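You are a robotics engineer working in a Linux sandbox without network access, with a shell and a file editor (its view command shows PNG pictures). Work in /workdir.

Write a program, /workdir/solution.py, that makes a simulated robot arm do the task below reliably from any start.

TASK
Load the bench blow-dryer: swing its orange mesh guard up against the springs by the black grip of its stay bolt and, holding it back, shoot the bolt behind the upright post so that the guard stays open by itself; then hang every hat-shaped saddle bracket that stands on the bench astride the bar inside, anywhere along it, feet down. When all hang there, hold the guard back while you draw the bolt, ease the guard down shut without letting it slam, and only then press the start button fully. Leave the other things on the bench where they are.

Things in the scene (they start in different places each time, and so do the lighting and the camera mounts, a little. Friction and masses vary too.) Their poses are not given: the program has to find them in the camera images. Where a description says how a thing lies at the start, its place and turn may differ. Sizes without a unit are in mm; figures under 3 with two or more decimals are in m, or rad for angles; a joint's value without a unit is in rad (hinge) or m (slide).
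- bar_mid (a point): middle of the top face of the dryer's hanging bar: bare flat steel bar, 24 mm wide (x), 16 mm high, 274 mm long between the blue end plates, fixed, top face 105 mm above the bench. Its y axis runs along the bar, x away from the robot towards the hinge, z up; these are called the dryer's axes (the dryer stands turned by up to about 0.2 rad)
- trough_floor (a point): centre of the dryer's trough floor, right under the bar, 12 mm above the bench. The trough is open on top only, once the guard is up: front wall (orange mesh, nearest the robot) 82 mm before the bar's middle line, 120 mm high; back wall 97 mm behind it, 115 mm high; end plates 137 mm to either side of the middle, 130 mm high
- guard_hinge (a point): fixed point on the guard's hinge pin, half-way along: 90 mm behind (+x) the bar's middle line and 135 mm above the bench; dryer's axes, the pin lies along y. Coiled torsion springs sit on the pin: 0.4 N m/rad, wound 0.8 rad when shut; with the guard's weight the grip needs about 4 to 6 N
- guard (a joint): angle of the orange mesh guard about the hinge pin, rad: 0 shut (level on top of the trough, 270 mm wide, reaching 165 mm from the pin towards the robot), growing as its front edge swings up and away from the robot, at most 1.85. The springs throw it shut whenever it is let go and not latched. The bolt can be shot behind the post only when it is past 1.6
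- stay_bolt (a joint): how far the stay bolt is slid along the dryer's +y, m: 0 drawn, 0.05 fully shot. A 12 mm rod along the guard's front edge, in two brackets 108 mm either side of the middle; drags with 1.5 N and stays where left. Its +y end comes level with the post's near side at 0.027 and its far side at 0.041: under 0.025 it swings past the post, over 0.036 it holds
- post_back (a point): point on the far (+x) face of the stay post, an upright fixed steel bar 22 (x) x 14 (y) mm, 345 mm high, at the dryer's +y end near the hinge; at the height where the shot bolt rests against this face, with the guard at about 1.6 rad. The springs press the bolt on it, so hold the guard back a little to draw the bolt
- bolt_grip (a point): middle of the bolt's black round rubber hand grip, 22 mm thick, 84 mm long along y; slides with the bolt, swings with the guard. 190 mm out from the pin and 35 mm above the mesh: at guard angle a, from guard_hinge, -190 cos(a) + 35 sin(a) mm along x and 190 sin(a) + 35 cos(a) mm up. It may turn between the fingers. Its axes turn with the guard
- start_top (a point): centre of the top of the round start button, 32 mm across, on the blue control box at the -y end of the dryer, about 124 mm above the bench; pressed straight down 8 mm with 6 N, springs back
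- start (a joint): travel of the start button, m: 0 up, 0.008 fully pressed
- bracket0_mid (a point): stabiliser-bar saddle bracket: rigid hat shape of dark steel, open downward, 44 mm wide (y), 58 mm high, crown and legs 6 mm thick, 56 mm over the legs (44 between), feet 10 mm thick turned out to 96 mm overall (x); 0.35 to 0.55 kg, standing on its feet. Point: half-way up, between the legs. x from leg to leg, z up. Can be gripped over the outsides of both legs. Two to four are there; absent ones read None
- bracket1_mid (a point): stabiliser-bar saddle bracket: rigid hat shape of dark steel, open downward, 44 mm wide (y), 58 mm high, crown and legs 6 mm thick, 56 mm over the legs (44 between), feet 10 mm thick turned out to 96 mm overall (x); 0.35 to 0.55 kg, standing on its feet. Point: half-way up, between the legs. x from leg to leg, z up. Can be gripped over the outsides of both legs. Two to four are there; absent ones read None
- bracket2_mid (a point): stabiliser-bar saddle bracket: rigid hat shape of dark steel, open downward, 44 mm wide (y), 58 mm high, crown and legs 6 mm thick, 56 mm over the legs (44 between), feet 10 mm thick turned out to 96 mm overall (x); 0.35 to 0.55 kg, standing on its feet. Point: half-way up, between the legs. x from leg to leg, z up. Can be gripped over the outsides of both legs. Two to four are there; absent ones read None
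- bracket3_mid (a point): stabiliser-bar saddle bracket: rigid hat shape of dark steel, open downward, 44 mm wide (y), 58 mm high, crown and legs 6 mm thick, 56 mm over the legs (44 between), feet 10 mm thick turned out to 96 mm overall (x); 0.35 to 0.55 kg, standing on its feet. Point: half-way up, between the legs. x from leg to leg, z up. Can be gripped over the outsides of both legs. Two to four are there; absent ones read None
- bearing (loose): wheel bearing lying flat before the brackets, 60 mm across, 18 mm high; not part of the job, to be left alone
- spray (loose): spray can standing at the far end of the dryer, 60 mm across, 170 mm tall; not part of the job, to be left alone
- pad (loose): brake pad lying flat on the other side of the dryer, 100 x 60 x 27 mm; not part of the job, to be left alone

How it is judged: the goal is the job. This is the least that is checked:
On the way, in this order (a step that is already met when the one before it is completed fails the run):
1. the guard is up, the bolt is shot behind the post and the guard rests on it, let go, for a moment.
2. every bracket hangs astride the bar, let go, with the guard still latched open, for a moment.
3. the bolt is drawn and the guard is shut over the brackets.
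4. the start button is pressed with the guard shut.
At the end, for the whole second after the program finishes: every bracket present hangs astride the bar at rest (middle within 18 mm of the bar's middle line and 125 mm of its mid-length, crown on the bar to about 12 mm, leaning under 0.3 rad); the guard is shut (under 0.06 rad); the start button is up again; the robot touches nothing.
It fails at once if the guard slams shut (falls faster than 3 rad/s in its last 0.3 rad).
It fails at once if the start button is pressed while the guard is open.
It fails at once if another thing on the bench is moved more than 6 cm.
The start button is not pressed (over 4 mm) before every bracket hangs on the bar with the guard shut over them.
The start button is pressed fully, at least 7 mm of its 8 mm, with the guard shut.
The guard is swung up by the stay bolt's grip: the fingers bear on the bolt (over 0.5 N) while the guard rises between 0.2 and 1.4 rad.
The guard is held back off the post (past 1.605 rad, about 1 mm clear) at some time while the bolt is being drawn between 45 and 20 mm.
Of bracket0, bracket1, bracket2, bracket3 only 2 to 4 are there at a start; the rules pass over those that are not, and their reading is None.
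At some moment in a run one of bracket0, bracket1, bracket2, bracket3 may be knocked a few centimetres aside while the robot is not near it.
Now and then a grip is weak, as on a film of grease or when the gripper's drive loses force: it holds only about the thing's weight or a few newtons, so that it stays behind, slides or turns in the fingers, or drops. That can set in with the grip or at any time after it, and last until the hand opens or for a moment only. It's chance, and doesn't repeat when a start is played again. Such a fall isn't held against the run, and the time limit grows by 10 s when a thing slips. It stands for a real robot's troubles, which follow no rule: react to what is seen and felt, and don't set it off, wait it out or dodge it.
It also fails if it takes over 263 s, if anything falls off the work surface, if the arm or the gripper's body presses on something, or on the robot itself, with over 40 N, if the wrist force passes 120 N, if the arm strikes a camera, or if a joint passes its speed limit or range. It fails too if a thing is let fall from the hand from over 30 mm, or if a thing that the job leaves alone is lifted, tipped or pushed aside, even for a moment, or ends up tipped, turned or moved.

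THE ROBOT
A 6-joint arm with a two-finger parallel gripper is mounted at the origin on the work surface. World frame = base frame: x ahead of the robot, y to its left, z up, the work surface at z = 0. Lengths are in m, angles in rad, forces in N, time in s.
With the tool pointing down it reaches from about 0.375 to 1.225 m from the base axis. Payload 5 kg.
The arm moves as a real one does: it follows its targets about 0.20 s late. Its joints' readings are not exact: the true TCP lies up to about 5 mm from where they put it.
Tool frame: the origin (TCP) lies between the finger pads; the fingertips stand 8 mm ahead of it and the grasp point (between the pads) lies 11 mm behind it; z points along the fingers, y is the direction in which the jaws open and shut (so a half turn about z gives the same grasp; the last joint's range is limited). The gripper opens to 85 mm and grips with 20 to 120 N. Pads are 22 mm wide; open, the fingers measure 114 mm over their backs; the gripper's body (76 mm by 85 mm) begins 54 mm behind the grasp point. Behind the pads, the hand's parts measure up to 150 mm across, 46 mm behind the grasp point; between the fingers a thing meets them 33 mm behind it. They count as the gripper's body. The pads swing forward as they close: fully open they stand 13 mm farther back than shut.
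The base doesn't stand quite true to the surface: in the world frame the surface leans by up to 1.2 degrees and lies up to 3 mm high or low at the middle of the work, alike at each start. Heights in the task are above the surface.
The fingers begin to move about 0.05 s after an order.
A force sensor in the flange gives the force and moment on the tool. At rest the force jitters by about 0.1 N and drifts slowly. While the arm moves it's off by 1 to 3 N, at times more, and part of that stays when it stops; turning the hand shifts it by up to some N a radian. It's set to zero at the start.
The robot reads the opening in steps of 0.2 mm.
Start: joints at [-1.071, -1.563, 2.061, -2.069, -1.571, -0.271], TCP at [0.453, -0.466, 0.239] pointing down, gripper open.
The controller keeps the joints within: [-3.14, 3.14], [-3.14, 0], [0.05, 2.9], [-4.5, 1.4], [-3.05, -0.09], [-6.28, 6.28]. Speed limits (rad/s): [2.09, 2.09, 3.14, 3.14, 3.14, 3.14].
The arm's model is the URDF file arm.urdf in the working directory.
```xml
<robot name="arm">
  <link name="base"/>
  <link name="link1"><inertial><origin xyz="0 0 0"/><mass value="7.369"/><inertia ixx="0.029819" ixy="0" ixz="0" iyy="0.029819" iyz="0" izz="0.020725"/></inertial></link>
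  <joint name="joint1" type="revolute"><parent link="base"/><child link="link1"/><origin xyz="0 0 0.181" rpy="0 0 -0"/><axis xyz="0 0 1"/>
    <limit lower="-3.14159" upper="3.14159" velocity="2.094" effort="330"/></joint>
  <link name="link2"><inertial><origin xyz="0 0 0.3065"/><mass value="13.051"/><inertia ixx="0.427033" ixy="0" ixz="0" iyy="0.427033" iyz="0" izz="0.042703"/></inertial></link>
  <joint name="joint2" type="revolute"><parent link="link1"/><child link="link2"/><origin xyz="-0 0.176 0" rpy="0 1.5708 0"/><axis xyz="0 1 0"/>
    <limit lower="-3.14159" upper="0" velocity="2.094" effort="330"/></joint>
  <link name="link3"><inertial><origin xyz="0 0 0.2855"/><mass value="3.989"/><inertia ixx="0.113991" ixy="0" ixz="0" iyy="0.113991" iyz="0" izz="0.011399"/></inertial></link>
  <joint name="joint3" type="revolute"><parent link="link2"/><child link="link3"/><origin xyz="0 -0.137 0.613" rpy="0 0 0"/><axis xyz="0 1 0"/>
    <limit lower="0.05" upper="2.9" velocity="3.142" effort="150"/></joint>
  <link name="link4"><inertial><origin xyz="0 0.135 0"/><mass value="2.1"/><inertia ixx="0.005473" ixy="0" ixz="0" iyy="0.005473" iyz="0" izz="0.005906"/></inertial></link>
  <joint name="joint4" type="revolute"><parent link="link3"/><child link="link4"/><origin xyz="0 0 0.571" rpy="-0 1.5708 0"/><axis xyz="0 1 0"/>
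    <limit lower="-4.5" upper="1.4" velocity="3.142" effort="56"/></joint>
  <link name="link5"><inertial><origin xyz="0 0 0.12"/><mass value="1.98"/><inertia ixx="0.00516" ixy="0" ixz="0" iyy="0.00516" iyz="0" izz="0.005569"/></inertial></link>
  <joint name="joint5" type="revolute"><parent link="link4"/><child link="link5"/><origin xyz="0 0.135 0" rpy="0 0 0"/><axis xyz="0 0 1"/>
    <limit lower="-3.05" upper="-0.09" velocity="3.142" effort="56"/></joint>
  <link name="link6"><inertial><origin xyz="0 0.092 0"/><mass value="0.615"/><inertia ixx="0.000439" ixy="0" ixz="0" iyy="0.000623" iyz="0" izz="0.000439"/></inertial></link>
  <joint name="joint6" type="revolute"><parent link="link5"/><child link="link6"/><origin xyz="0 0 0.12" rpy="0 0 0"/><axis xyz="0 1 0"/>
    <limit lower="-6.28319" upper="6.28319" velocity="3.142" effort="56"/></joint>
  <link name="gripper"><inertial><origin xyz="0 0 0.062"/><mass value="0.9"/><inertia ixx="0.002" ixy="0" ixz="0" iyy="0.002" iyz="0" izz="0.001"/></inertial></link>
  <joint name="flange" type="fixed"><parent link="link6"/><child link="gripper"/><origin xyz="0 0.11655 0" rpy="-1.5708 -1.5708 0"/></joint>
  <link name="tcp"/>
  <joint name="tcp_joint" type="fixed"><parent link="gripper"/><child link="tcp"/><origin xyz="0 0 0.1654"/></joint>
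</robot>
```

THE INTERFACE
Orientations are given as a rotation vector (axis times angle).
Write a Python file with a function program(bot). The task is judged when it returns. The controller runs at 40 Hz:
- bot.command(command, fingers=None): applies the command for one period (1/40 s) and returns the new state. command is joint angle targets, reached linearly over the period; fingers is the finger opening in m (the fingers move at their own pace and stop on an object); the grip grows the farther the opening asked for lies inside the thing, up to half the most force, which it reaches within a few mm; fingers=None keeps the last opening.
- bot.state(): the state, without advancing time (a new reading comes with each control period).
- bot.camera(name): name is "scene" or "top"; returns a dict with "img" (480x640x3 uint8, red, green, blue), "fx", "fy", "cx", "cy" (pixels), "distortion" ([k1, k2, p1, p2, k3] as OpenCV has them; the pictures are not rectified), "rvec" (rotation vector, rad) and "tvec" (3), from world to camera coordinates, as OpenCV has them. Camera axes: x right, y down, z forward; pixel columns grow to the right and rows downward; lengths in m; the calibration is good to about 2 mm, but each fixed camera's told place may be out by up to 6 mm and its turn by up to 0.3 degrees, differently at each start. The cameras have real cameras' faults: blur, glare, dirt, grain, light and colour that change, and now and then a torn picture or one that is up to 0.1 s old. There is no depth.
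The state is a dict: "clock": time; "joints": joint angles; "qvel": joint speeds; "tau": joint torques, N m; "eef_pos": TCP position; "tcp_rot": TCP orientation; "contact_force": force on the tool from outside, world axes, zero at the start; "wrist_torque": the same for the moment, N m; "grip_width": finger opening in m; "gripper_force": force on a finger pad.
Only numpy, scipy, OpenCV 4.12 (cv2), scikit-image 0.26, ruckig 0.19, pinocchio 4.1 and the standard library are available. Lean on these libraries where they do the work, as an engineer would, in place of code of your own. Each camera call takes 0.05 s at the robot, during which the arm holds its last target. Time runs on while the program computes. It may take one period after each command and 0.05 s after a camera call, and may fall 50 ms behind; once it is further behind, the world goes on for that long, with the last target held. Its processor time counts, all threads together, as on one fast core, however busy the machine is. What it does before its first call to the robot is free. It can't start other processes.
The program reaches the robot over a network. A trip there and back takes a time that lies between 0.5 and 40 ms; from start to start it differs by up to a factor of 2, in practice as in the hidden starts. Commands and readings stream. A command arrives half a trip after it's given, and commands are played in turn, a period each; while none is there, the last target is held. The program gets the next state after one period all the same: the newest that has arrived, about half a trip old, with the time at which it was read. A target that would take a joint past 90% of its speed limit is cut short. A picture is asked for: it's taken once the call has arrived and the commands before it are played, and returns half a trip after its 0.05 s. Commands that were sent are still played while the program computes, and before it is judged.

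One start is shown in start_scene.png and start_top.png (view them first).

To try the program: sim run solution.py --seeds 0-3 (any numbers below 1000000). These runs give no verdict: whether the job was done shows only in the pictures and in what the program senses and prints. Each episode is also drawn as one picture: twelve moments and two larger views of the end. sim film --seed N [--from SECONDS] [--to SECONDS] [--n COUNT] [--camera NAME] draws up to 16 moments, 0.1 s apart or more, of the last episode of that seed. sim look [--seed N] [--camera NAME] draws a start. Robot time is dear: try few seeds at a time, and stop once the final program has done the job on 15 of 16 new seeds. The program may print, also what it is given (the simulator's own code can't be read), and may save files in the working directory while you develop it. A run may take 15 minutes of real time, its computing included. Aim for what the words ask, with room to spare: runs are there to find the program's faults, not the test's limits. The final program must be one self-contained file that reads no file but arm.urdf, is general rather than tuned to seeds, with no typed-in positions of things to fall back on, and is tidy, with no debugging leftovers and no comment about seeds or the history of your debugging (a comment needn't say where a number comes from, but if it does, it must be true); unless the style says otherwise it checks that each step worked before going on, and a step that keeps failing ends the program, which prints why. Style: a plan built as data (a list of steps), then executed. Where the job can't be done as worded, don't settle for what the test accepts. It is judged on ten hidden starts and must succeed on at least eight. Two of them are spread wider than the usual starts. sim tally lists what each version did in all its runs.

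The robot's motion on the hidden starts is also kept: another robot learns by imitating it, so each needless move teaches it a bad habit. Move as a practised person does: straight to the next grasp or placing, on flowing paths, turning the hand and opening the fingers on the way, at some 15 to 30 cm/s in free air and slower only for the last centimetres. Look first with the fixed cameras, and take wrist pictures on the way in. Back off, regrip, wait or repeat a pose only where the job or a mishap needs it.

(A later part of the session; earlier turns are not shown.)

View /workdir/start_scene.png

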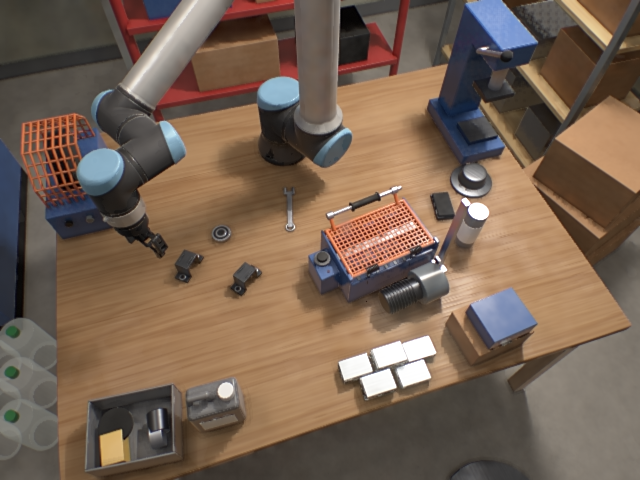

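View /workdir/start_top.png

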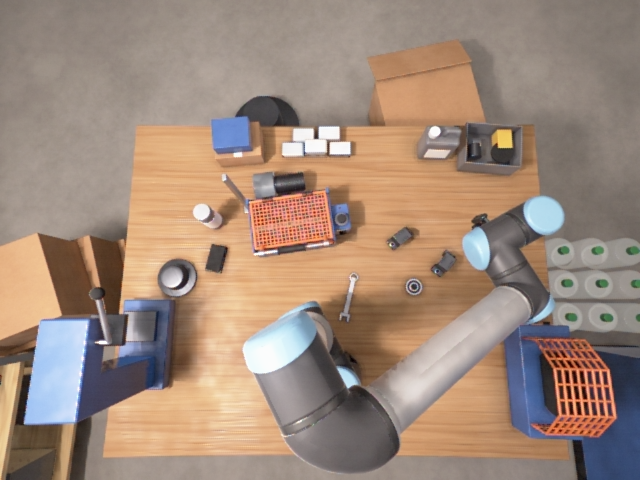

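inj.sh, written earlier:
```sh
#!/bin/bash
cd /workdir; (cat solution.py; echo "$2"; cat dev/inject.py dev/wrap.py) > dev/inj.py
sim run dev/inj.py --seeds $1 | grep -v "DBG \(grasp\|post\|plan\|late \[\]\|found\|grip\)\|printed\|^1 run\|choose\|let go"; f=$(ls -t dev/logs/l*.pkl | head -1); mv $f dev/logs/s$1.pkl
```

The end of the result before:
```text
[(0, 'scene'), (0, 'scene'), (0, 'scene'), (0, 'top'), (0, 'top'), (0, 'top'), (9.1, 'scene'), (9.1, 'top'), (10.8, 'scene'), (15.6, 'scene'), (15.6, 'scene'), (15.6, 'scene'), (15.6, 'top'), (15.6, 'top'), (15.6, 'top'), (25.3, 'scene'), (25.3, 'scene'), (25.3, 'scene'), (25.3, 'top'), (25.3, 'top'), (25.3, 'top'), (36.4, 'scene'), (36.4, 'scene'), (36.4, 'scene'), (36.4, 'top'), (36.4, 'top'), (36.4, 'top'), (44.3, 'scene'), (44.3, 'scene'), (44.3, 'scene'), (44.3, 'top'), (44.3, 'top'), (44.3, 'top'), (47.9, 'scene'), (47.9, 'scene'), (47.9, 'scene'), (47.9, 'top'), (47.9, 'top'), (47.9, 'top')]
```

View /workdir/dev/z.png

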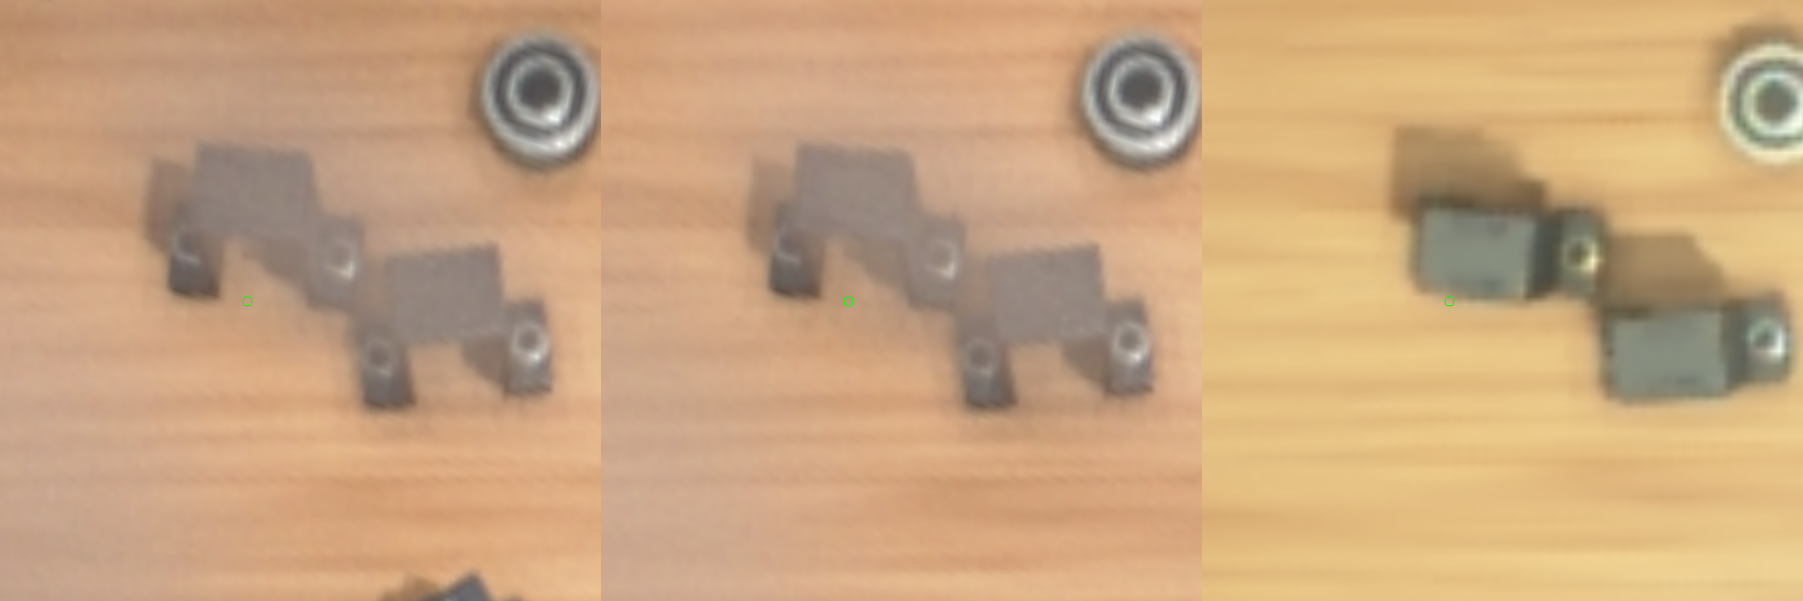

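```bash
cd /workdir; sim film --seed 105 --from 34.0 --to 35.5 --n 4 --camera scene; python - <<'E'
import cv2,sys;sys.path.insert(0,'dev')
from plot import *
im=cv2.imread('pics/part_6_105.png');print(im.shape);h,w=im.shape[0]//2,im.shape[1]//2
cv2.imwrite('dev/z.png',np.hstack([cv2.resize(im[r*h+190:r*h+310,c*w+120:c*w+240],None,fx=4,fy=4,interpolation=cv2.INTER_CUBIC) for r in(0,1) for c in (0,1)]))
L=load(105)
for t in(29.9,34.3):i=np.searchsorted(L['clock'],t);print(L['eef_pos'][i],cv2.Rodrigues(L['tcp_rot'][i])[0].round(2))
E
```

View /workdir/dev/z.png

```text
picture: /workdir/pics/part_6_105.png
(900, 1200, 3)
[ 0.56610538 -0.21855144  0.01640771] [[ 0.04 -1.    0.02]
 [-0.9  -0.04 -0.44]
 [ 0.44 -0.   -0.9 ]]
[ 0.41041798 -0.44638555  0.03783632] [[-0.43 -0.04  0.9 ]
 [-0.02  1.    0.04]
 [-0.9  -0.   -0.43]]
```

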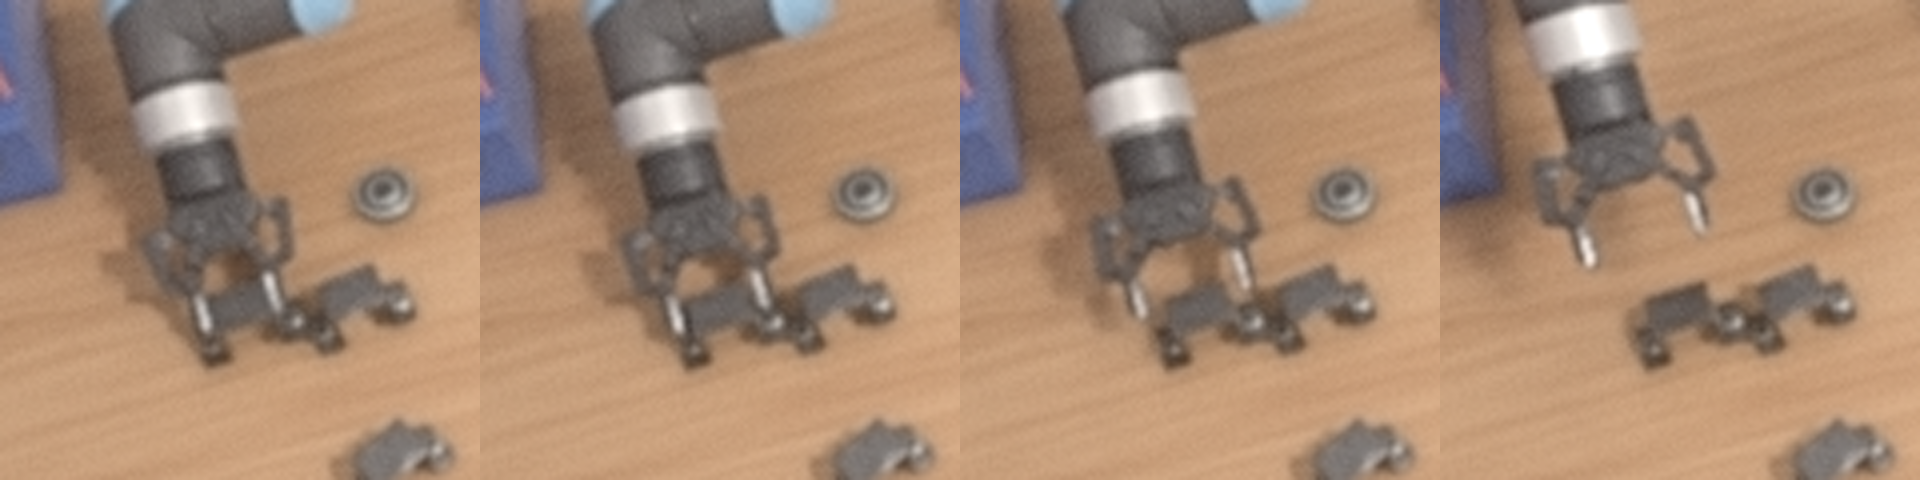

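```bash
cd /workdir; python - <<'E'
s=open('solution.py').read()
s=s.replace('''    def draw(self, parts''','''    def hides(self, xy):
        """Whether the arm covers part of a bracket that stands at xy."""
        flat, scale = self.onto(self.arm_balls[:, :3], 0.03)
        return np.any(np.linalg.norm(flat - xy, axis=1) < scale * self.arm_balls[:, 3] + 0.02)

    def draw(self, parts''')
s=s.replace('''    """Whether the bracket located in one view is in the same place in a later view of that camera."""
''','''    """Whether nothing in a later view of the same camera says that the bracket has left its place."""
    if now.hides(place.xy):
        return True
''')
s=s.replace('''    if arm.opening == BRACKET_OPENING or not arm.holding:''','''    if event == "touch" and not over_seat(0.008):
        arm.wait(0.1)       # losing the bracket's weight feels like a touch too
    if arm.opening == BRACKET_OPENING or not arm.holding:''')
s=s.replace('''    if event == "touch" and over_seat(0.042):''','''    if event == "touch" and arm.pose[2] < seat[2] + 0.042:     # any higher, and a foot stands on something''')
a=s.index("def look_again");b=s.index("def plan_turn")
s=s[:a]+'''def look_again(bracket):
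    return Step("look for the bracket again", find_again, (bracket,))


def find_again(job, bracket):
    """Lift the hand out of the cameras' way and search the whole bench for a bracket that got away."""
    arm = job.arm
    arm.release(BRACKET_OPENING)
    arm.wait_until_open()
    here, lookout = arm.pose[:2], at_height(arm.pose, max(arm.pose[2], 0.26))
    x, y, _ = job.dryer.local(lookout[:3])
    if x < 0.05 or y < -0.3:    # clear of the guard, so the hand can straighten up
        lookout[5] = 0.0
    arm.move([Via(at_height(arm.pose, max(arm.pose[2], LIFT_Z)), FAST, 0.04), Via(lookout)], bump=np.inf)
    arm.settle(0.01)
    views = job.look(3)
    others = [b for b in job.brackets if b is not bracket]
    for other in others:
        if not still_there(other.place, other.view, views[0]):
            relocate(job, other, views)
    found = Task(overlooked(views, job.dryer, [b.place.xy for b in others])).result()
    print("DBG again", [(b.place.xy.round(3), round(float(b.score), 2)) for b in found])
    if found:
        seen = min(found, key=lambda b: np.linalg.norm(b.place.xy - here))
        bracket.doubtful = np.linalg.norm(seen.place.xy - bracket.place.xy) > 0.015
        bracket.place, bracket.view = seen.place, seen.view
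        return [Step("pick up a bracket", pick, (bracket,))]
    lying = find_lying(views, here)
    if lying is None:
        raise Failed("a bracket is lost: it is not seen on the bench, on its feet or on its side")
    bracket.place, bracket.view = lying, views[0]
    return [Step("stand the fallen bracket up", stand_up, (bracket,))]


'''+s[b:]
s=s.replace('''def plan_turn(job, lying, spots):''','''def plan_turn(job, bracket):''').replace('''    arm, obstacles = job.arm, job.obstacles()
    grasps = [make_pose(lying''','''    arm, lying, obstacles = job.arm, bracket.place, job.obstacles(bracket)
    spots = [xy for xy in bare_spots(bracket.view, lying.xy)
             if all(np.linalg.norm(xy - b.place.xy) > 0.13 for b in job.brackets if b is not bracket)]
    grasps = [make_pose(lying''')
s=s.replace('''def stand_up(job, lying, view):''','''def stand_up(job, bracket):''').replace('''plan_turn(job, lying, bare_spots(view, lying.xy))
    job.brackets.append(Bracket(lying, view, 0.0))
    print("DBG stand", lying,''','''plan_turn(job, bracket)
    print("DBG stand",''')
s=s.replace('''LOOK_AGAIN = Step("look for the brackets again", look_again)\n''','').replace("LOOK_AGAIN","look_again(bracket)")
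s=s.replace("def clamp_bracket(job):","def clamp_bracket(job, bracket):").replace("clamp_bracket(job)\n","clamp_bracket(job, bracket)\n")
s=s.replace('''    arm.move(vias, lambda: bench() if arm.holding else "lost", bump=35)
    return [look_again(bracket)]''','''    arm.move(vias, lambda: bench() if arm.holding else "lost", bump=35)
    raise Mishap("it needs a new grip", look_again(bracket))''')
s=s.replace("for r in (0.5, 0.55, 0.6)","for r in (0.48, 0.54, 0.6)")
open('solution.py','w').write(s)
E
dev/inj.sh 105 "TAG='a';FAULTS=['descent','bar','bolt']" | tail -n +9; dev/inj.sh 104 "TAG='b';FAULTS=['bench','bench','slide']" | tail -n +9
```

```text
      9.1 s  pick up a bracket
     13.2 s  hang it on the bar
       INJECT descent
    DBG seat touch 0.0455 0.055459999999999995 [-0.003  0.032  0.135]
             the bracket slipped out of the fingers
     16.3 s  feel for it on the bar
     19.6 s  pick up a bracket
     23.5 s  hang it on the bar
       INJECT bar
    DBG seat touch 0.0761 0.050032 [-0.003 -0.035  0.164]
             the bracket slipped out of the fingers
     26.3 s  feel for it on the bar
     30.2 s  pick up a bracket
     34.0 s  hang it on the bar
    DBG seat touch 0.058 0.055695999999999996 [-0.002 -0.096  0.148]
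             the bracket did not go down over the bar
     37.0 s  set it down and grip it anew
     40.7 s  hang it on the bar
    DBG seat touch 0.0012 0.055695999999999996 [-0.003  0.095  0.093]
     45.0 s  take the grip
     48.2 s  hold the guard back
     48.5 s  draw the bolt
       INJECT bolt
    DBG slide None 0.05599999999999999
             the grip slid in the fingers
    DBG slide touch 0.00010859895589836938
     50.5 s  ease the guard shut
    DBG shut touch -0.0041
     53.6 s  press start
    DBG press touch -0.0002946404297779759
    done
seed 105 drawn, picture: /workdir/pics/film_87_105.png
      9.1 s  pick up a bracket
     12.9 s  hang it on the bar
       INJECT bench
    DBG seat weak 0.1018 0.047908 [ 0.08  -0.247  0.185]
             the bracket slipped out of the fingers
     14.2 s  look for the bracket again
    DBG again []
    stopped at 'look for the bracket again': a bracket is lost: it is not seen on the bench, on its feet or on its side
seed 104 drawn, picture: /workdir/pics/film_88_104.png
```

View /workdir/pics/film_88_104.png

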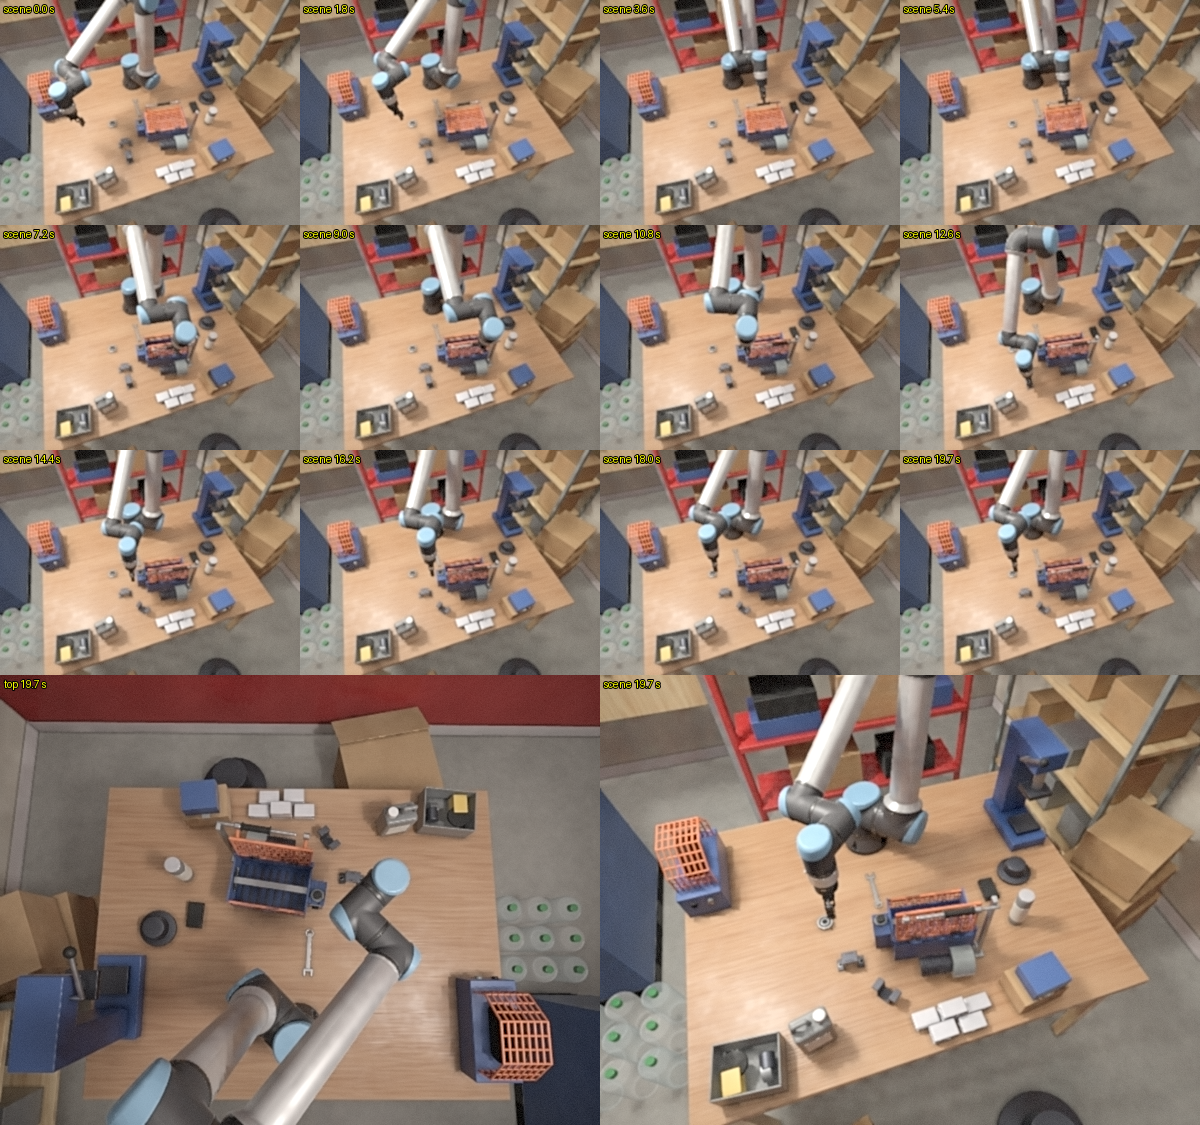

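```bash
cd /workdir; python - <<'E'
import re
s=open('solution.py').read()
s=re.sub(r'\n *print\("DBG.*','',s)
s=s.replace('''    raise Mishap("it needs a new grip", look_again(bracket))''','''    return [look_again(bracket)]''')
s=s.replace('''    return [Step("stand the fallen bracket up", stand_up, (bracket,))]''','''    raise Mishap("it lies on its side", Step("stand it up", stand_up, (bracket,)))''')
s=s.replace("bar = arm.feel(DOWN, 6.0,","bar = arm.feel(DOWN, 7.5,").replace("bench = arm.feel(DOWN, 6.0,","bench = arm.feel(DOWN, 7.5,")
s=s.replace('''    for z in (LIFT_Z, CARRY_Z):
        outer = at_height(grasp, z)
        up = [Via(at_height(grasp, grasp[2] + 0.015), NEAR), Via(outer, FAST, z - 0.08)]''','''    for z in (0.11, LIFT_Z, CARRY_Z):
        outer = at_height(grasp, z)
        up = [Via(at_height(grasp, grasp[2] + 0.015), NEAR), Via(outer, FAST, z - 0.07)]''')
a=s.index("        poses = trajectory(self.pose, vias)");b=s.index("    def feel(")
s=s[:a]+'''        poses = trajectory(self.pose, vias)
        at, offset, least = 0.0, np.zeros(3), np.inf

        def pose_at(index):
            return shifted(np.array([np.interp(index, range(len(poses)), p) for p in poses.T]), offset)

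        while at < len(poses) - 1:
            offset = offset + give() * PERIOD
            at += 1 / max(1, np.max(abs(self.joints_for(pose_at(at + 1)) - self.q) / JOINT_STEP))
            self.tick(pose_at(at))
            load = np.linalg.norm(self.force)
            least = min(least, load)
            event = watch() or ("bump" if load - least > bump else None)
            if event in ("touch", "bump"):
                point = self.point
                passed = min((pose_at(at - lag) for lag in range(20)), key=lambda p: np.linalg.norm(p[:3] - point))
                self.tick(np.r_[point, passed[3:]])
            elif event:
                for ahead in np.cumsum(np.linspace(0.9, 0.1, 9)):
                    self.tick(pose_at(at + ahead))
            if event:
                return event
        return None

'''+s[b:]
s=s.replace("watch=lambda: None, give=None, bump=BUMP","watch=lambda: None, give=lambda: 0.0, bump=BUMP")
s=s.replace('''    def tick(self, pose=None):
        if pose is not None:
            q = inverse(pose, self.q)
            if q is None:
                raise Failed(f"the arm cannot reach {np.round(pose[:3], 3)}")
            self.q, self.pose = q, pose
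''','''    def joints_for(self, pose):
        q = inverse(pose, self.q)
        if q is None:
            raise Failed(f"the arm cannot reach {np.round(pose[:3], 3)}")
        return q

    def tick(self, pose=None):
        """One control period, part of which goes to the tasks that run meanwhile."""
        if pose is not None:
            self.q, self.pose = self.joints_for(pose), pose
''')
s=s.replace('TCP = MODEL.getFrameId("tcp")\n','TCP = MODEL.getFrameId("tcp")\nJOINT_STEP = 0.65 * MODEL.velocityLimit * PERIOD\n')
open('solution.py','w').write(s)
E
sed -n '/^# -* the job/,$p' solution.py; awk 'length>120{print FNR": "length}' solution.py; wc -l solution.py
```

```text
# ---------------------------------------------------------------- the job

class Step(NamedTuple):
    """action(job, *args) returns when it has worked, perhaps with steps to be done next."""
    name: str
    action: Callable
    args: tuple = ()


class Mishap(Exception):
    """A step has not worked; the steps given with it make up for that."""

    def __init__(self, why, *steps):
        super().__init__(why)
        self.steps = steps


@dataclass(eq=False)
class Bracket:
    """A bracket on the bench, and the scene view in which it was last located."""
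    place: Place
    view: View
    score: float
    doubtful: bool = False


class Job:
    """What is known about the scene, and the arm that works in it."""

    def __init__(self, bot):
        self.arm = Arm(bot)
        self.dryer = None
        self.shifts = np.zeros((len(CAMERAS), 2))   # corrections to the cameras' told places
        self.first_view = None      # with the correction that it had then
        self.search = None          # a search for brackets that runs while the arm moves
        self.brackets = []
        self.free_slots = []
        self.guard, self.grip_y = 0.0, GRIP_Y

    def look(self, frames, cameras=CAMERAS):
        arm = body(np.array(self.arm.state["joints"]))
        views = [View([self.arm.bot.camera(name) for _ in range(frames)], arm) for name in cameras]
        for view, shift in zip(views, self.shifts):
            view.eye[:2] += shift
        return views

    def correct(self, dx):
        """Touch has shown the dryer to be dx farther along its x axis than was thought."""
        shift = dx * self.dryer.axes[:2, 0]
        self.dryer = Place(*(self.dryer.xy + shift), self.dryer.yaw)
        self.shifts += shift

    def pose(self, local, pitch=0.0, near=None):
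        """A pose given in the dryer's axes."""
        near = self.arm.pose[3] if near is None else near
        return make_pose(self.dryer.world(local), self.dryer.yaw, pitch, near=near)

    def obstacles(self, but=None):
        hung = [part + (0, y, SEAT_RISE) for y in SLOTS if y not in self.free_slots for part in HAT]
        return [(self.dryer, OPEN_DRYER + hung)] + [(b.place, HAT) for b in self.brackets if b is not but]


def survey(job):
    views = job.look(3)
    found = find_dryer(views)
    if found is None:
        raise Mishap("the dryer is not seen", SURVEY)
    job.dryer, job.shifts = found
    for view, shift in zip(views, job.shifts):
        view.eye[:2] += shift
    job.first_view = views[0], job.shifts[0].copy()
    job.search = job.arm.meanwhile(find_brackets(views, job.dryer))


# The guard. A clamped grip would fight the hinge, so while the guard swings the grip lies loosely between
# the fingers. The hand is pitched so that one finger bears the springs' pull, which needs no friction.

ROD_OPENING, ROD_CRADLE, ROD_CLAMP = 0.060, 0.0245, 0.0195
PITCH_SHUT, PITCH_OPEN = 0.55, -0.35
# How far the hand is drawn back from the grip, by guard angle. Near the bottom the rubber would wedge on
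# the finger if it had to slide inwards, so it slides towards the fingertip both rising and falling.
RISING = (0.0, 0.45, 0.9, 1.5), (-0.008, 0.004, 0.004, 0.0)
FALLING = (0.0, 0.5, 1.5), (-0.002, -0.004, 0.0)
DOWN = np.array([0, 0, -1.0])


def on_grip(job, angle, slide=RISING):
    pitch = np.interp(angle, (0.5, ON_POST), (PITCH_SHUT, PITCH_OPEN))
    return backed(job.pose(grip_point(angle, job.grip_y), pitch), np.interp(angle, *slide))


def swing(job, legs, watch=lambda: None):
    """Take the grip round the hinge through legs of (guard angle, speed), yielding to radial forces."""
    arm = job.arm
    slide = RISING if legs[-1][0] > job.guard else FALLING
    vias = [Via(on_grip(job, job.guard, slide), 0.05, 0.001)]
    for end, speed in legs:
        angles = np.linspace(job.guard, end, 2 + int(abs(end - job.guard) / 0.07))[1:]
        vias += [Via(on_grip(job, angle, slide), speed, 0.02) for angle in angles]
        job.guard = end

    def give():
        out = job.dryer.axes @ ((job.dryer.local(arm.point) - HINGE) * (1, 0, 1))
        out /= np.linalg.norm(out)
        push = arm.force @ out
        return out * np.clip(0.0003 * (push - np.clip(push, -10, 10)), -0.02, 0.02)

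    event = arm.move(vias, watch, give, bump=45)
    if event == "bump":
        raise Failed("the guard is jammed")
    return event


def take_grip(job, angle):
    arm = job.arm
    target = on_grip(job, angle)
    vias = [Via(backed(target, 0.07), FAST, 0.045), Via(target, NEAR)]
    if angle == ON_POST and arm.pose[2] < 0.3:     # up in front of the open guard and over it
        y = job.dryer.local(arm.pose[:3])[1]
        vias[:0] = [Via(at_height(arm.pose, 0.2), FAST, 0.06),
                    Via(job.pose((HANG_X, (y + job.grip_y) / 2, 0.41)), FAST, 0.075)]

    def narrow():
        if arm.point[2] > 0.16:
            arm.opening = ROD_OPENING

    arm.wait_until_open()
    if arm.move(vias, narrow):
        raise Failed("the hand met something on its way to the bolt's grip")
    arm.settle(0.004)
    jaw, rest = rotation(target)[:, 1], arm.force
    if not arm.grasp(ROD_CLAMP, 10):
        raise Mishap("the fingers missed the bolt's grip", BACK_OFF, Step("take the grip", take_grip, (angle,)))
    job.guard = angle
    if angle == 0:      # the grip cannot move sideways, so it has pushed the hand into line
        arm.wait(0.1)
        push = (arm.force - rest) @ jaw
        offset = (arm.point - target[:3]) @ jaw + np.sign(push) * max(0, arm.width - ROD_WIDTH) / 2
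        job.correct(offset / (jaw @ job.dryer.axes[:, 0]))


def back_off(job):
    job.arm.release(ROD_OPENING)
    job.arm.wait_until_open()
    job.arm.move([Via(backed(job.arm.pose, 0.07), 0.2)])


def swing_up(job):
    job.arm.opening = ROD_CRADLE
    swing(job, [(0.35, 0.12), (HELD_BACK, 0.28)])
    if not job.arm.grasp(ROD_CLAMP, 15):
        raise Mishap("the guard got away", BACK_OFF, *OPEN_GUARD)


def hold_back(job):
    swing(job, [(HELD_BACK, NEAR)])


def push_bolt(job, sign, free, reach):
    """Push the bolt, briskly over the distance that is sure to be free; True if its stop is felt."""
    arm, start = job.arm, job.arm.pose
    along = sign * job.dryer.axes[:, 1]
    stop = arm.feel(along, 6.0, lambda: (arm.point - start[:3]) @ along >= free / 2 - 0.001)
    vias = [Via(shifted(start, along * free), NEAR), Via(shifted(start, along * reach), 0.022)]
    event = arm.move(vias, stop, bump=45)
    job.grip_y += (arm.pose - start)[:3] @ job.dryer.axes[:, 1]
    return event is not None


def regrip(job, y=None):
    """Take a new hold on the grip, at another place along it if given, while the guard leans on a finger."""
    arm = job.arm
    arm.release(ROD_CRADLE + 0.01)
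    arm.wait(0.3)
    if y is not None:
        arm.move([Via(shifted(arm.pose, (y - job.grip_y) * job.dryer.axes[:, 1]), 0.04)], bump=15)
        job.grip_y = job.dryer.local(arm.pose[:3])[1]
    if not arm.grasp(ROD_CLAMP, 15):
        raise Failed("the bolt's grip is no longer between the fingers")


def slide_bolt(job, sign, free):
    y = job.grip_y
    if push_bolt(job, sign, free, BOLT_TRAVEL + 0.006):
        return
    print("         the grip slid in the fingers")
    regrip(job)
    if not push_bolt(job, sign, 0.0, 0.02):
        raise Mishap("the bolt's stop is not felt", Step("take a new hold", regrip, (y,)),
                     Step("slide the bolt again", slide_bolt, (sign, 0.0)))


def rest_on_post(job):
    """Ease the guard forward until the post is felt. This also tells exactly where the bar is."""
    arm, start = job.arm, job.arm.pose
    forwards = -job.dryer.axes[:, 0]

    def at(angle):
        return shifted(start, job.dryer.axes @ (grip_point(angle, -0.0007) - grip_point(HELD_BACK, 0)))

    post = arm.feel(forwards, 7.0, lambda: (arm.point - start[:3]) @ forwards > 0.004)
    if not arm.move([Via(at(ON_POST + 0.035), 0.05), Via(at(ON_POST - 0.05), TOUCH)], post, bump=45):
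        job.guard = ON_POST - 0.05
        raise Mishap("the bolt is not behind the post", HOLD_BACK, Step("take a new hold", regrip, (GRIP_Y,)), *LATCH)
    error = job.dryer.local(arm.pose[:3]) - grip_point(ON_POST, job.grip_y)
    job.correct(error[0] + error[2] * np.tan(PITCH_OPEN))
    job.guard = ON_POST


def let_go(job):
    job.arm.release(ROD_OPENING)


def ease_shut(job):
    arm, start = job.arm, job.arm.point
    forwards = -job.dryer.axes[:, 0]
    post = arm.feel(forwards, 12.0, lambda: (arm.point - start) @ forwards > 0.005)
    rim = arm.feel(DOWN, 8.0, lambda: arm.point[2] < grip_point(0.05, 0)[2])
    arm.opening = ROD_CRADLE
    legs = [(ON_POST - 0.04, 0.04), (0.3, 0.28), (0.02, NEAR), (-0.06, 0.015)]
    event = swing(job, legs, lambda: post() if (arm.point - start) @ forwards < 0.03 else rim())
    height = arm.pose[2] - grip_point(0, 0)[2]
    if height > 0.1:
        job.guard = ON_POST
        raise Mishap("the bolt is still behind the post", HOLD_BACK,
                     Step("take a new hold", regrip, (GRIP_Y + BOLT_TRAVEL,)), *UNLATCH)
    if height > 0.006:
        raise Failed("something keeps the guard from shutting")


def press_start(job):
    arm = job.arm
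    above = job.pose(BUTTON + (0, 0, FINGERTIP + 0.08))
    top = BUTTON[2] + FINGERTIP
    bottom = top - BUTTON_TRAVEL
    vias = [Via(above, FAST, 0.05), Via(at_height(above, top + 0.002), NEAR),
            Via(at_height(above, bottom + 0.003), 0.03), Via(at_height(above, bottom - 0.007), 0.007)]
    if arm.opening > 0:
        vias.insert(0, Via(backed(arm.pose, 0.075), 0.2, 0.045))
    start = arm.point
    stop = arm.feel(DOWN, 13.0, lambda: arm.point[2] < top + 0.006)

    def watch():
        if np.linalg.norm(arm.point - start) > 0.045:
            arm.opening = 0.0
        return stop()

    arm.wait_until_open()
    event = arm.move(vias, watch)
    pressed = event == "touch" and abs(arm.pose[2] - bottom) < 0.005
    arm.wait(0.15)
    arm.move([Via(at_height(arm.pose, top + 0.05), 0.2)], bump=np.inf)
    arm.settle()
    if not pressed:
        raise Mishap("the button's stop is not felt where it should be", PRESS)


# The brackets.

LYING_Z, GRASP_Z, LIFT_Z, EMPTY_Z, CARRY_Z = 0.026, 0.039, 0.15, 0.185, 0.21    # heights of the grasp point
HANG_X = -0.003         # a little off the bar's middle, which leaves the hand room at the open guard
BRACKET_OPENING, BRACKET_CLAMP, BRACKET_EASED, BRACKET_RELEASE = 0.085, 0.048, 0.0555, 0.074
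FIRM = 50.0             # least pad force of a sound grip on a bracket
LEANS = (0.0, 0.2, -0.2, 0.35, -0.35, 0.5, -0.5, 0.65, -0.65)
DETOURS = (     # ways round the open guard's edge, from the trough outwards
    [], [(HANG_X, -0.16)], [(HANG_X, -0.22)], [(HANG_X, -0.27)],
    [(HANG_X, -0.25), (0.17, -0.27)], [(HANG_X, -0.3), (0.2, -0.32)],
)


def detour(job, inner, outer, corners, z):
    """Vias from a pose at the dryer to one over the bench. The hand turns after the first corner."""
    points = np.array([job.dryer.world((x, y, z)) for x, y in corners] + [outer[:3]])
    along = np.r_[0, np.cumsum(np.linalg.norm(np.diff(points, axis=0), axis=1))]
    return [Via(np.r_[point, inner[3:] + (outer - inner)[3:] * s / along[-1]], FAST, 0.09)
            for point, s in zip(points[:-1], along)]


def paths_to(job, outer):
    """Ways for the empty hand from where it is to a pose over the bench, without that last pose."""
    pose = job.arm.pose
    x, y, z = job.dryer.local(pose[:3])
    if job.guard == ON_POST and x > 0.1 and y > -0.1 and z > 0.3:      # at the bolt's grip
        inner = backed(pose, 0.075)
        ways = [detour(job, inner, outer, corners, 0.39) for corners in ([], [(x, -0.18)], [(x + 0.04, -0.3)])]
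    elif y > -0.2 and x < 0.08:                                         # in front of the open guard
        inner = at_height(pose, max(z, EMPTY_Z))
        ways = [detour(job, inner, outer, corners, EMPTY_Z) for corners in DETOURS]
    else:
        inner = at_height(pose, max(z, LIFT_Z))
        return [[Via(inner, FAST, 0.04)] + way for way in [[]] + [detour(job, inner, outer, [c], EMPTY_Z)
                                                                   for c in DETOURS[-1]]]
    return [[Via(inner, FAST, 0.05)] + way for way in ways]


def plan_reach(job, grasp, obstacles, enough, gently):
    """The way down to a grasp, and its clearance. Gently: slow where a finger might land on the bracket."""
    outer = at_height(grasp, 0.165)
    down = [Via(outer, FAST, 0.08), Via(shifted(grasp, (0, 0, 0.035)), 0.2),
            Via(shifted(grasp, (0, 0, 0.017)), TOUCH if gently else NEAR), Via(grasp, NEAR)]
    return choose_path([way + down for way in paths_to(job, outer)], job.arm.pose, job.arm.q, obstacles, enough)


def paths_to_bar(job, grasp, seat):
    inner = at_height(seat, CARRY_Z)
    down = [Via(inner, FAST, 0.05), Via(at_height(seat, seat[2] + 0.06), 0.2),
            Via(at_height(seat, seat[2] + 0.005), NEAR)]
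    for z in (0.11, LIFT_Z, CARRY_Z):
        outer = at_height(grasp, z)
        up = [Via(at_height(grasp, grasp[2] + 0.015), NEAR), Via(outer, FAST, z - 0.07)]
        for corners in DETOURS:
            yield up + detour(job, inner, outer, corners, CARRY_Z)[::-1] + down


def plan_carry(job, bracket, grasp, enough=ROOM):
    """The slot, the pose there and the way to it, for a bracket held in this grasp; and the clearance."""
    q, obstacles = inverse(grasp, job.arm.q), job.obstacles(bracket)
    seats = []
    for slot in job.free_slots:
        seat = job.pose((HANG_X, slot, grasp[2] + SEAT_RISE), near=grasp[3])
        seat[5] = grasp[5]
        seats += [(slot, seat), (slot, seat + (0, 0, 0, np.pi * np.sign(grasp[3] - seat[3]), 0, 0))]
    (slot, seat), _ = roomiest(seats, lambda option: clearance([option[1]], q, obstacles))
    vias, gap = choose_path(paths_to_bar(job, grasp, seat), grasp, q, obstacles, enough, loaded=True)
    return (slot, seat, vias), gap


def plan_bracket(job, bracket):
    """The way to the most upright grasp that leaves the arm room, and the plan for carrying on from it."""
    arm, obstacles, place = job.arm, job.obstacles(bracket), bracket.place
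    grasps = [make_pose((place.x, place.y, GRASP_Z + 0.008 * abs(lean)), place.yaw, 0.0, lean, arm.pose[3])
              for lean in LEANS]
    room = [min(ROOM, clearance([g, at_height(g, 0.09), at_height(g, LIFT_Z)], arm.q, obstacles)) for g in grasps]
    room = np.minimum(room, clearance([arm.pose], arm.q, obstacles))
    cost = 0.006 * np.abs(LEANS)
    best, most = None, -0.012
    for i in np.argsort(cost - room, kind="stable"):
        if room[i] - cost[i] < most + 0.002:
            break
        grasp = grasps[i]
        fetch, fetch_gap = plan_reach(job, grasp, obstacles, room[i], bracket.doubtful)
        carry, carry_gap = plan_carry(job, bracket, grasp, room[i])
        if min(fetch_gap, carry_gap) - cost[i] > most:
            best, most = (fetch, carry), min(fetch_gap, carry_gap) - cost[i]
    if best is None:
        raise Failed("there is no room to take a bracket")
    return best


def relocate(job, bracket, views):
    """Find a bracket that is not where it was. If it is not found either, it will be reached for gently."""
    others = [b.place.xy for b in job.brackets if b is not bracket]
    for seen in Task(find_brackets(views, job.dryer, bracket.place.xy, (0.12, 0.12))).result():
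        if all(np.linalg.norm(seen.place.xy - xy) > 0.03 for xy in others):
            print(f"         a bracket has moved by {np.linalg.norm(seen.place.xy - bracket.place.xy):.3f} m")
            bracket.place, bracket.view, bracket.doubtful = seen.place, views[0], False
            return
    bracket.doubtful = True


def recheck(job, view):
    """Follow any bracket that has been knocked aside, and forget faint sightings that are gone."""
    moved = [b for b in job.brackets if not still_there(b.place, b.view, view)]
    if moved:
        views = job.look(2)
        for bracket in moved:
            relocate(job, bracket, views)
        job.brackets = [b for b in job.brackets if not b.doubtful or b.score > CLEARLY_SEEN]


def overlooked(views, dryer, known):
    found = yield from find_brackets(views, dryer)
    return [Bracket(seen.place, views[0], seen.score) for seen in found
            if all(np.linalg.norm(seen.place.xy - xy) > 0.04 for xy in known)]


def list_brackets(job):
    """Take in the first search, and start a second for any bracket that the arm was hiding then."""
    first_view, shift_then = job.first_view
    correction = job.shifts[0] - shift_then
    found = job.search.result()
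    first_view.eye[:2] += correction
    job.brackets = [Bracket(Place(*(s.place.xy + correction), s.place.yaw), first_view, s.score) for s in found]
    views = job.look(1)
    recheck(job, views[0])
    job.search = job.arm.meanwhile(overlooked(views, job.dryer, [b.place.xy for b in job.brackets]))
    del job.brackets[len(SLOTS):]
    job.free_slots = list(SLOTS if len(job.brackets) == len(SLOTS) else SLOTS[1:] + SLOTS[:1])
    return nearest_bracket(job) or [CHOOSE]


def choose_bracket(job):
    if job.search and (job.search.done or not job.brackets):
        job.brackets += job.search.result()[:len(job.free_slots) - len(job.brackets)]
        job.search = None
    if job.brackets:
        recheck(job, job.look(1, CAMERAS[:1])[0])
    if not job.brackets and len(SLOTS) - len(job.free_slots) < 2:
        raise Failed("fewer than two brackets were found")
    return nearest_bracket(job)


def nearest_bracket(job):
    """The step that picks up the bracket nearest the guard's edge, which clears the way for the rest."""
    edge = job.dryer.world((0.15, -0.14, 0))[:2]
    order = sorted(job.brackets, key=lambda b: (b.doubtful, np.linalg.norm(b.place.xy - edge)))
    return [Step("pick up a bracket", pick, (bracket,)) for bracket in order[:1]]


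def pick(job, bracket):
    arm = job.arm
    fetch, carry = plan_bracket(job, bracket)
    start, glance = arm.point, []

    def watch():
        if np.linalg.norm(arm.point - start) > 0.15 or job.dryer.local(arm.point)[1] < -0.17:
            arm.opening = BRACKET_OPENING
        far_start = np.linalg.norm(start[:2] - bracket.place.xy) > 0.25
        if far_start and not glance and np.linalg.norm(arm.pose[:2] - bracket.place.xy) < 0.11:
            glance.extend(job.look(1, CAMERAS[:1]))
            if not bracket.doubtful and not still_there(bracket.place, bracket.view, glance[0]):
                return "moved"
        return None

    arm.wait_until_open()
    event = arm.move(fetch, watch, bump=15)
    if event == "moved":
        relocate(job, bracket, glance)
        raise Mishap("the bracket is not where it was", Step("pick up a bracket", pick, (bracket,)))
    if event:
        raise Mishap("the hand met something", look_again(bracket))
    clamp_bracket(job, bracket)
    return [Step("hang it on the bar", hang, (bracket, *carry))]


def clamp_bracket(job, bracket):
    arm = job.arm
    arm.settle(0.004)
    if not arm.grasp(BRACKET_CLAMP, FIRM) or abs(arm.width - BRACKET_WIDTH) > 0.005:
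        raise Mishap("the fingers did not close on a bracket's legs", look_again(bracket))


def hang(job, bracket, slot, seat, vias):
    arm, start = job.arm, job.arm.pose
    pad_force, trail = deque([FIRM], maxlen=5), deque([arm.point], maxlen=3)

    def over_seat(height):
        return np.linalg.norm(arm.point[:2] - seat[:2]) < 0.006 and arm.point[2] < seat[2] + height

    bar = arm.feel(DOWN, 7.5, lambda: over_seat(0.075))

    def watch():
        pad_force.append(arm.state["gripper_force"])
        trail.append(arm.point)
        if not arm.holding:
            arm.opening = BRACKET_OPENING
            return "touch" if over_seat(0.1) else "lost"    # the fingers must not follow it down
        nearer_start = np.linalg.norm(arm.pose[:3] - start[:3]) < np.linalg.norm(arm.pose[:3] - seat[:3])
        if max(pad_force) < FIRM and nearer_start and start[2] < seat[2] - 0.02:
            return "weak"
        if over_seat(0.085):
            arm.opening = BRACKET_EASED     # should it meet the bar early, it slides rather than jams
        return bar()

    event = arm.move(vias + [Via(at_height(seat, seat[2] - 0.008), TOUCH)], watch, bump=35)
    if event == "touch" and not over_seat(0.008):
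        arm.wait(0.1)       # losing the bracket's weight feels like a touch too
    if arm.opening == BRACKET_OPENING or not arm.holding:
        x, y, _ = job.dryer.local(2 * trail[-1] - trail[0])     # about where it comes down
        on_bar = Step("feel for it on the bar", find_on_bar, (bracket, slot, seat, np.clip(y, -0.1, slot)))
        raise Mishap("the bracket slipped out of the fingers", on_bar if abs(x) < 0.02 and y > -0.13 else look_again(bracket))
    if event == "touch" and arm.pose[2] < seat[2] + 0.042:     # any higher, and a foot stands on something
        return leave_hanging(job, bracket, slot)
    if event != "weak":
        job.free_slots.append(job.free_slots.pop(job.free_slots.index(slot)))
    raise Mishap("the grip is weak" if event == "weak" else "the bracket did not go down over the bar",
                 Step("set it down and grip it anew", put_back, (bracket, curve(start, vias, 0.02)[0])))


def leave_hanging(job, bracket, slot):
    job.arm.release(BRACKET_RELEASE)
    job.brackets.remove(bracket)
    job.free_slots.remove(slot)
    return [CHOOSE]


def put_back(job, bracket, path):
    """Take the bracket back along the path to where it stood, open the fingers and close them again."""
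    arm, grasp = job.arm, path[0]
    if grasp[2] > SEAT_RISE + 0.02:
        raise Failed("a bracket that fell on the bar cannot be moved along it")
    here = np.linalg.norm(path[:, :3] - arm.pose[:3], axis=1).argmin()
    vias = [Via(pose, FAST if pose[2] > grasp[2] + 0.05 else 0.06, 0.01) for pose in path[:max(here, 1)][::-1]]

    def watch():
        if not arm.holding:
            return "lost" if arm.point[2] > grasp[2] + 0.05 else None
        if arm.point[2] < grasp[2] + 0.06:
            arm.opening = BRACKET_EASED
        return None

    if not arm.holding:
        arm.release(BRACKET_OPENING)
        arm.wait_until_open()
    if arm.move(vias, watch, bump=np.inf):
        raise Mishap("the bracket slipped out of the fingers", look_again(bracket))
    arm.release(BRACKET_RELEASE)
    arm.wait_until_open()
    clamp_bracket(job, bracket)
    return [Step("hang it on the bar", hang, (bracket, *plan_carry(job, bracket, grasp)[0]))]


def find_on_bar(job, bracket, slot, seat, y):
    """A bracket dropped over the bar is likely to be astride it. Make sure, and move it to its slot."""
    arm = job.arm
    fallen = shifted(seat, job.dryer.axes @ (-HANG_X, y - slot, 0))
    arm.release(BRACKET_OPENING)
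    arm.wait_until_open()
    vias = [Via(at_height(fallen, min(arm.pose[2], seat[2] + 0.05)), NEAR, 0.01), Via(fallen, 0.015)]
    askew = arm.move(vias, bump=8)
    arm.settle(0.004)
    if not arm.grasp(BRACKET_CLAMP, FIRM) or abs(arm.width - BRACKET_WIDTH) > 0.004:
        raise Failed("a dropped bracket is in the trough, but not astride the bar")
    if slot - y < 0.005 and not askew:
        return leave_hanging(job, bracket, slot)
    vias = [Via(at_height(pose, arm.pose[2] + 0.015), NEAR, 0.008) for pose in (fallen, seat)]
    return [Step("hang it on the bar", hang, (bracket, slot, seat, vias))]


def look_again(bracket):
    return Step("look for the bracket again", find_again, (bracket,))


def find_again(job, bracket):
    """Lift the hand out of the cameras' way and search the whole bench for a bracket that got away."""
    arm = job.arm
    arm.release(BRACKET_OPENING)
    arm.wait_until_open()
    here, lookout = arm.pose[:2], at_height(arm.pose, max(arm.pose[2], 0.26))
    x, y, _ = job.dryer.local(lookout[:3])
    if x < 0.05 or y < -0.3:    # clear of the guard, so the hand can straighten up
        lookout[5] = 0.0
    arm.move([Via(at_height(arm.pose, max(arm.pose[2], LIFT_Z)), FAST, 0.04), Via(lookout)], bump=np.inf)
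    arm.settle(0.01)
    views = job.look(3)
    others = [b for b in job.brackets if b is not bracket]
    for other in others:
        if not still_there(other.place, other.view, views[0]):
            relocate(job, other, views)
    found = Task(overlooked(views, job.dryer, [b.place.xy for b in others])).result()
    if found:
        seen = min(found, key=lambda b: np.linalg.norm(b.place.xy - here))
        bracket.doubtful = np.linalg.norm(seen.place.xy - bracket.place.xy) > 0.015
        bracket.place, bracket.view = seen.place, seen.view
        return [Step("pick up a bracket", pick, (bracket,))]
    lying = find_lying(views, here)
    if lying is None:
        raise Failed("a bracket is lost: it is not seen on the bench, on its feet or on its side")
    bracket.place, bracket.view = lying, views[0]
    raise Mishap("it lies on its side", Step("stand it up", stand_up, (bracket,)))


def plan_turn(job, bracket):
    """The ways to a lying bracket and on to a bare spot.

    Taken from its crown's side, a quarter turn about the jaws stands it up. If there is no room on that
    side, it is only moved into the open, still lying.
    """
    arm, lying, obstacles = job.arm, bracket.place, job.obstacles(bracket)
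    spots = [xy for xy in bare_spots(bracket.view, lying.xy)
             if all(np.linalg.norm(xy - b.place.xy) > 0.13 for b in job.brackets if b is not bracket)]
    grasps = [make_pose(lying.world((0, GRASP_Z - 0.029, LYING_Z)), lying.yaw, 0.0, lean, arm.pose[3])
              for lean in (-0.6, -0.45, -0.8, 0.0, 0.2, 0.4, 0.6)]
    (reach, _), gap = roomiest((plan_reach(job, grasp, obstacles, ROOM / 2, gently=True) for grasp in grasps),
                               lambda plan: plan[1], ROOM / 2)
    if gap > -0.005:
        grasp = reach[-1].pose
        crown = np.sign(np.cos(grasp[3] - lying.yaw))
        stands = grasp[5] * crown < 0
        for xy, turn in itertools.product(spots[:6], sorted(np.arange(-4, 4) * np.pi / 4, key=abs)):
            put = np.r_[xy, GRASP_Z if stands else LYING_Z, grasp[3] + turn, 0.0, grasp[5] + stands * crown * np.pi / 2]
            crown_way = crown * Place(0, 0, put[3]).axes[:2, 1]
            hand_way = -rotation(put)[:2, 2] if stands else crown_way
            if hand_way @ xy > 0:       # the hand is to lean towards the robot, where the bench holds nothing tall
                continue
            vias = [Via(at_height(grasp, LIFT_Z), 0.2, 0.04), Via(at_height(put, LIFT_Z), FAST, 0.04),
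                    Via(shifted(put, (0, 0, 0.01)), NEAR), Via(shifted(put, (0, 0, -0.01)), TOUCH)]
            if clearance(curve(grasp, vias[:-1], 0.02)[0], inverse(grasp, arm.q), obstacles) > min(gap, ROOM / 2) - 0.003:
                return reach, vias
    raise Failed("there is no room to stand a fallen bracket up")


def stand_up(job, bracket):
    arm = job.arm
    reach, vias = plan_turn(job, bracket)
    arm.opening = BRACKET_OPENING
    if arm.move(reach, bump=10):
        raise Mishap("the hand met something", look_again(bracket))
    clamp_bracket(job, bracket)
    put = vias[-1].pose
    bench = arm.feel(DOWN, 7.5, lambda: np.linalg.norm(arm.point - put[:3]) < 0.05)
    arm.move(vias, lambda: bench() if arm.holding else "lost", bump=35)
    return [look_again(bracket)]


SURVEY = Step("look over the bench", survey)
BACK_OFF = Step("back off", back_off)
HOLD_BACK = Step("hold the guard back", hold_back)
LET_GO = Step("let go of the grip", let_go)
CHOOSE = Step("choose the next bracket", choose_bracket)
PRESS = Step("press start", press_start)
OPEN_GUARD = [Step("take the grip", take_grip, (0.0,)), Step("swing the guard up", swing_up)]
LATCH = [Step("shoot the bolt", slide_bolt, (1, 0.028)), Step("rest the bolt on the post", rest_on_post)]
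UNLATCH = [Step("draw the bolt", slide_bolt, (-1, 0.044)), Step("ease the guard shut", ease_shut)]

PLAN = [
    SURVEY,
    *OPEN_GUARD, *LATCH, LET_GO,
    Step("choose the first bracket", list_brackets),    # adds pick, hang and choose until none is left
    Step("take the grip", take_grip, (ON_POST,)), HOLD_BACK, *UNLATCH, LET_GO,
    PRESS,
]
MOST_MISHAPS = 5    # of one step


def program(bot):
    job, steps, mishaps = Job(bot), deque(PLAN), Counter()
    while steps:
        step = steps.popleft()
        print(f"{job.arm.state['clock']:5.1f} s  {step.name}")
        try:
            following = step.action(job, *step.args) or ()
        except Mishap as mishap:
            print(f"         {mishap}")
            following = mishap.steps
            mishaps[step.name] += 1
            if mishaps[step.name] > MOST_MISHAPS:
                print(f"stopped: '{step.name}' keeps failing")
                return
        except Failed as failure:
            print(f"stopped at '{step.name}': {failure}")
            return
        steps.extendleft(reversed(following))
    print("done")
1130: 126
1247: 122
1303 solution.py
```

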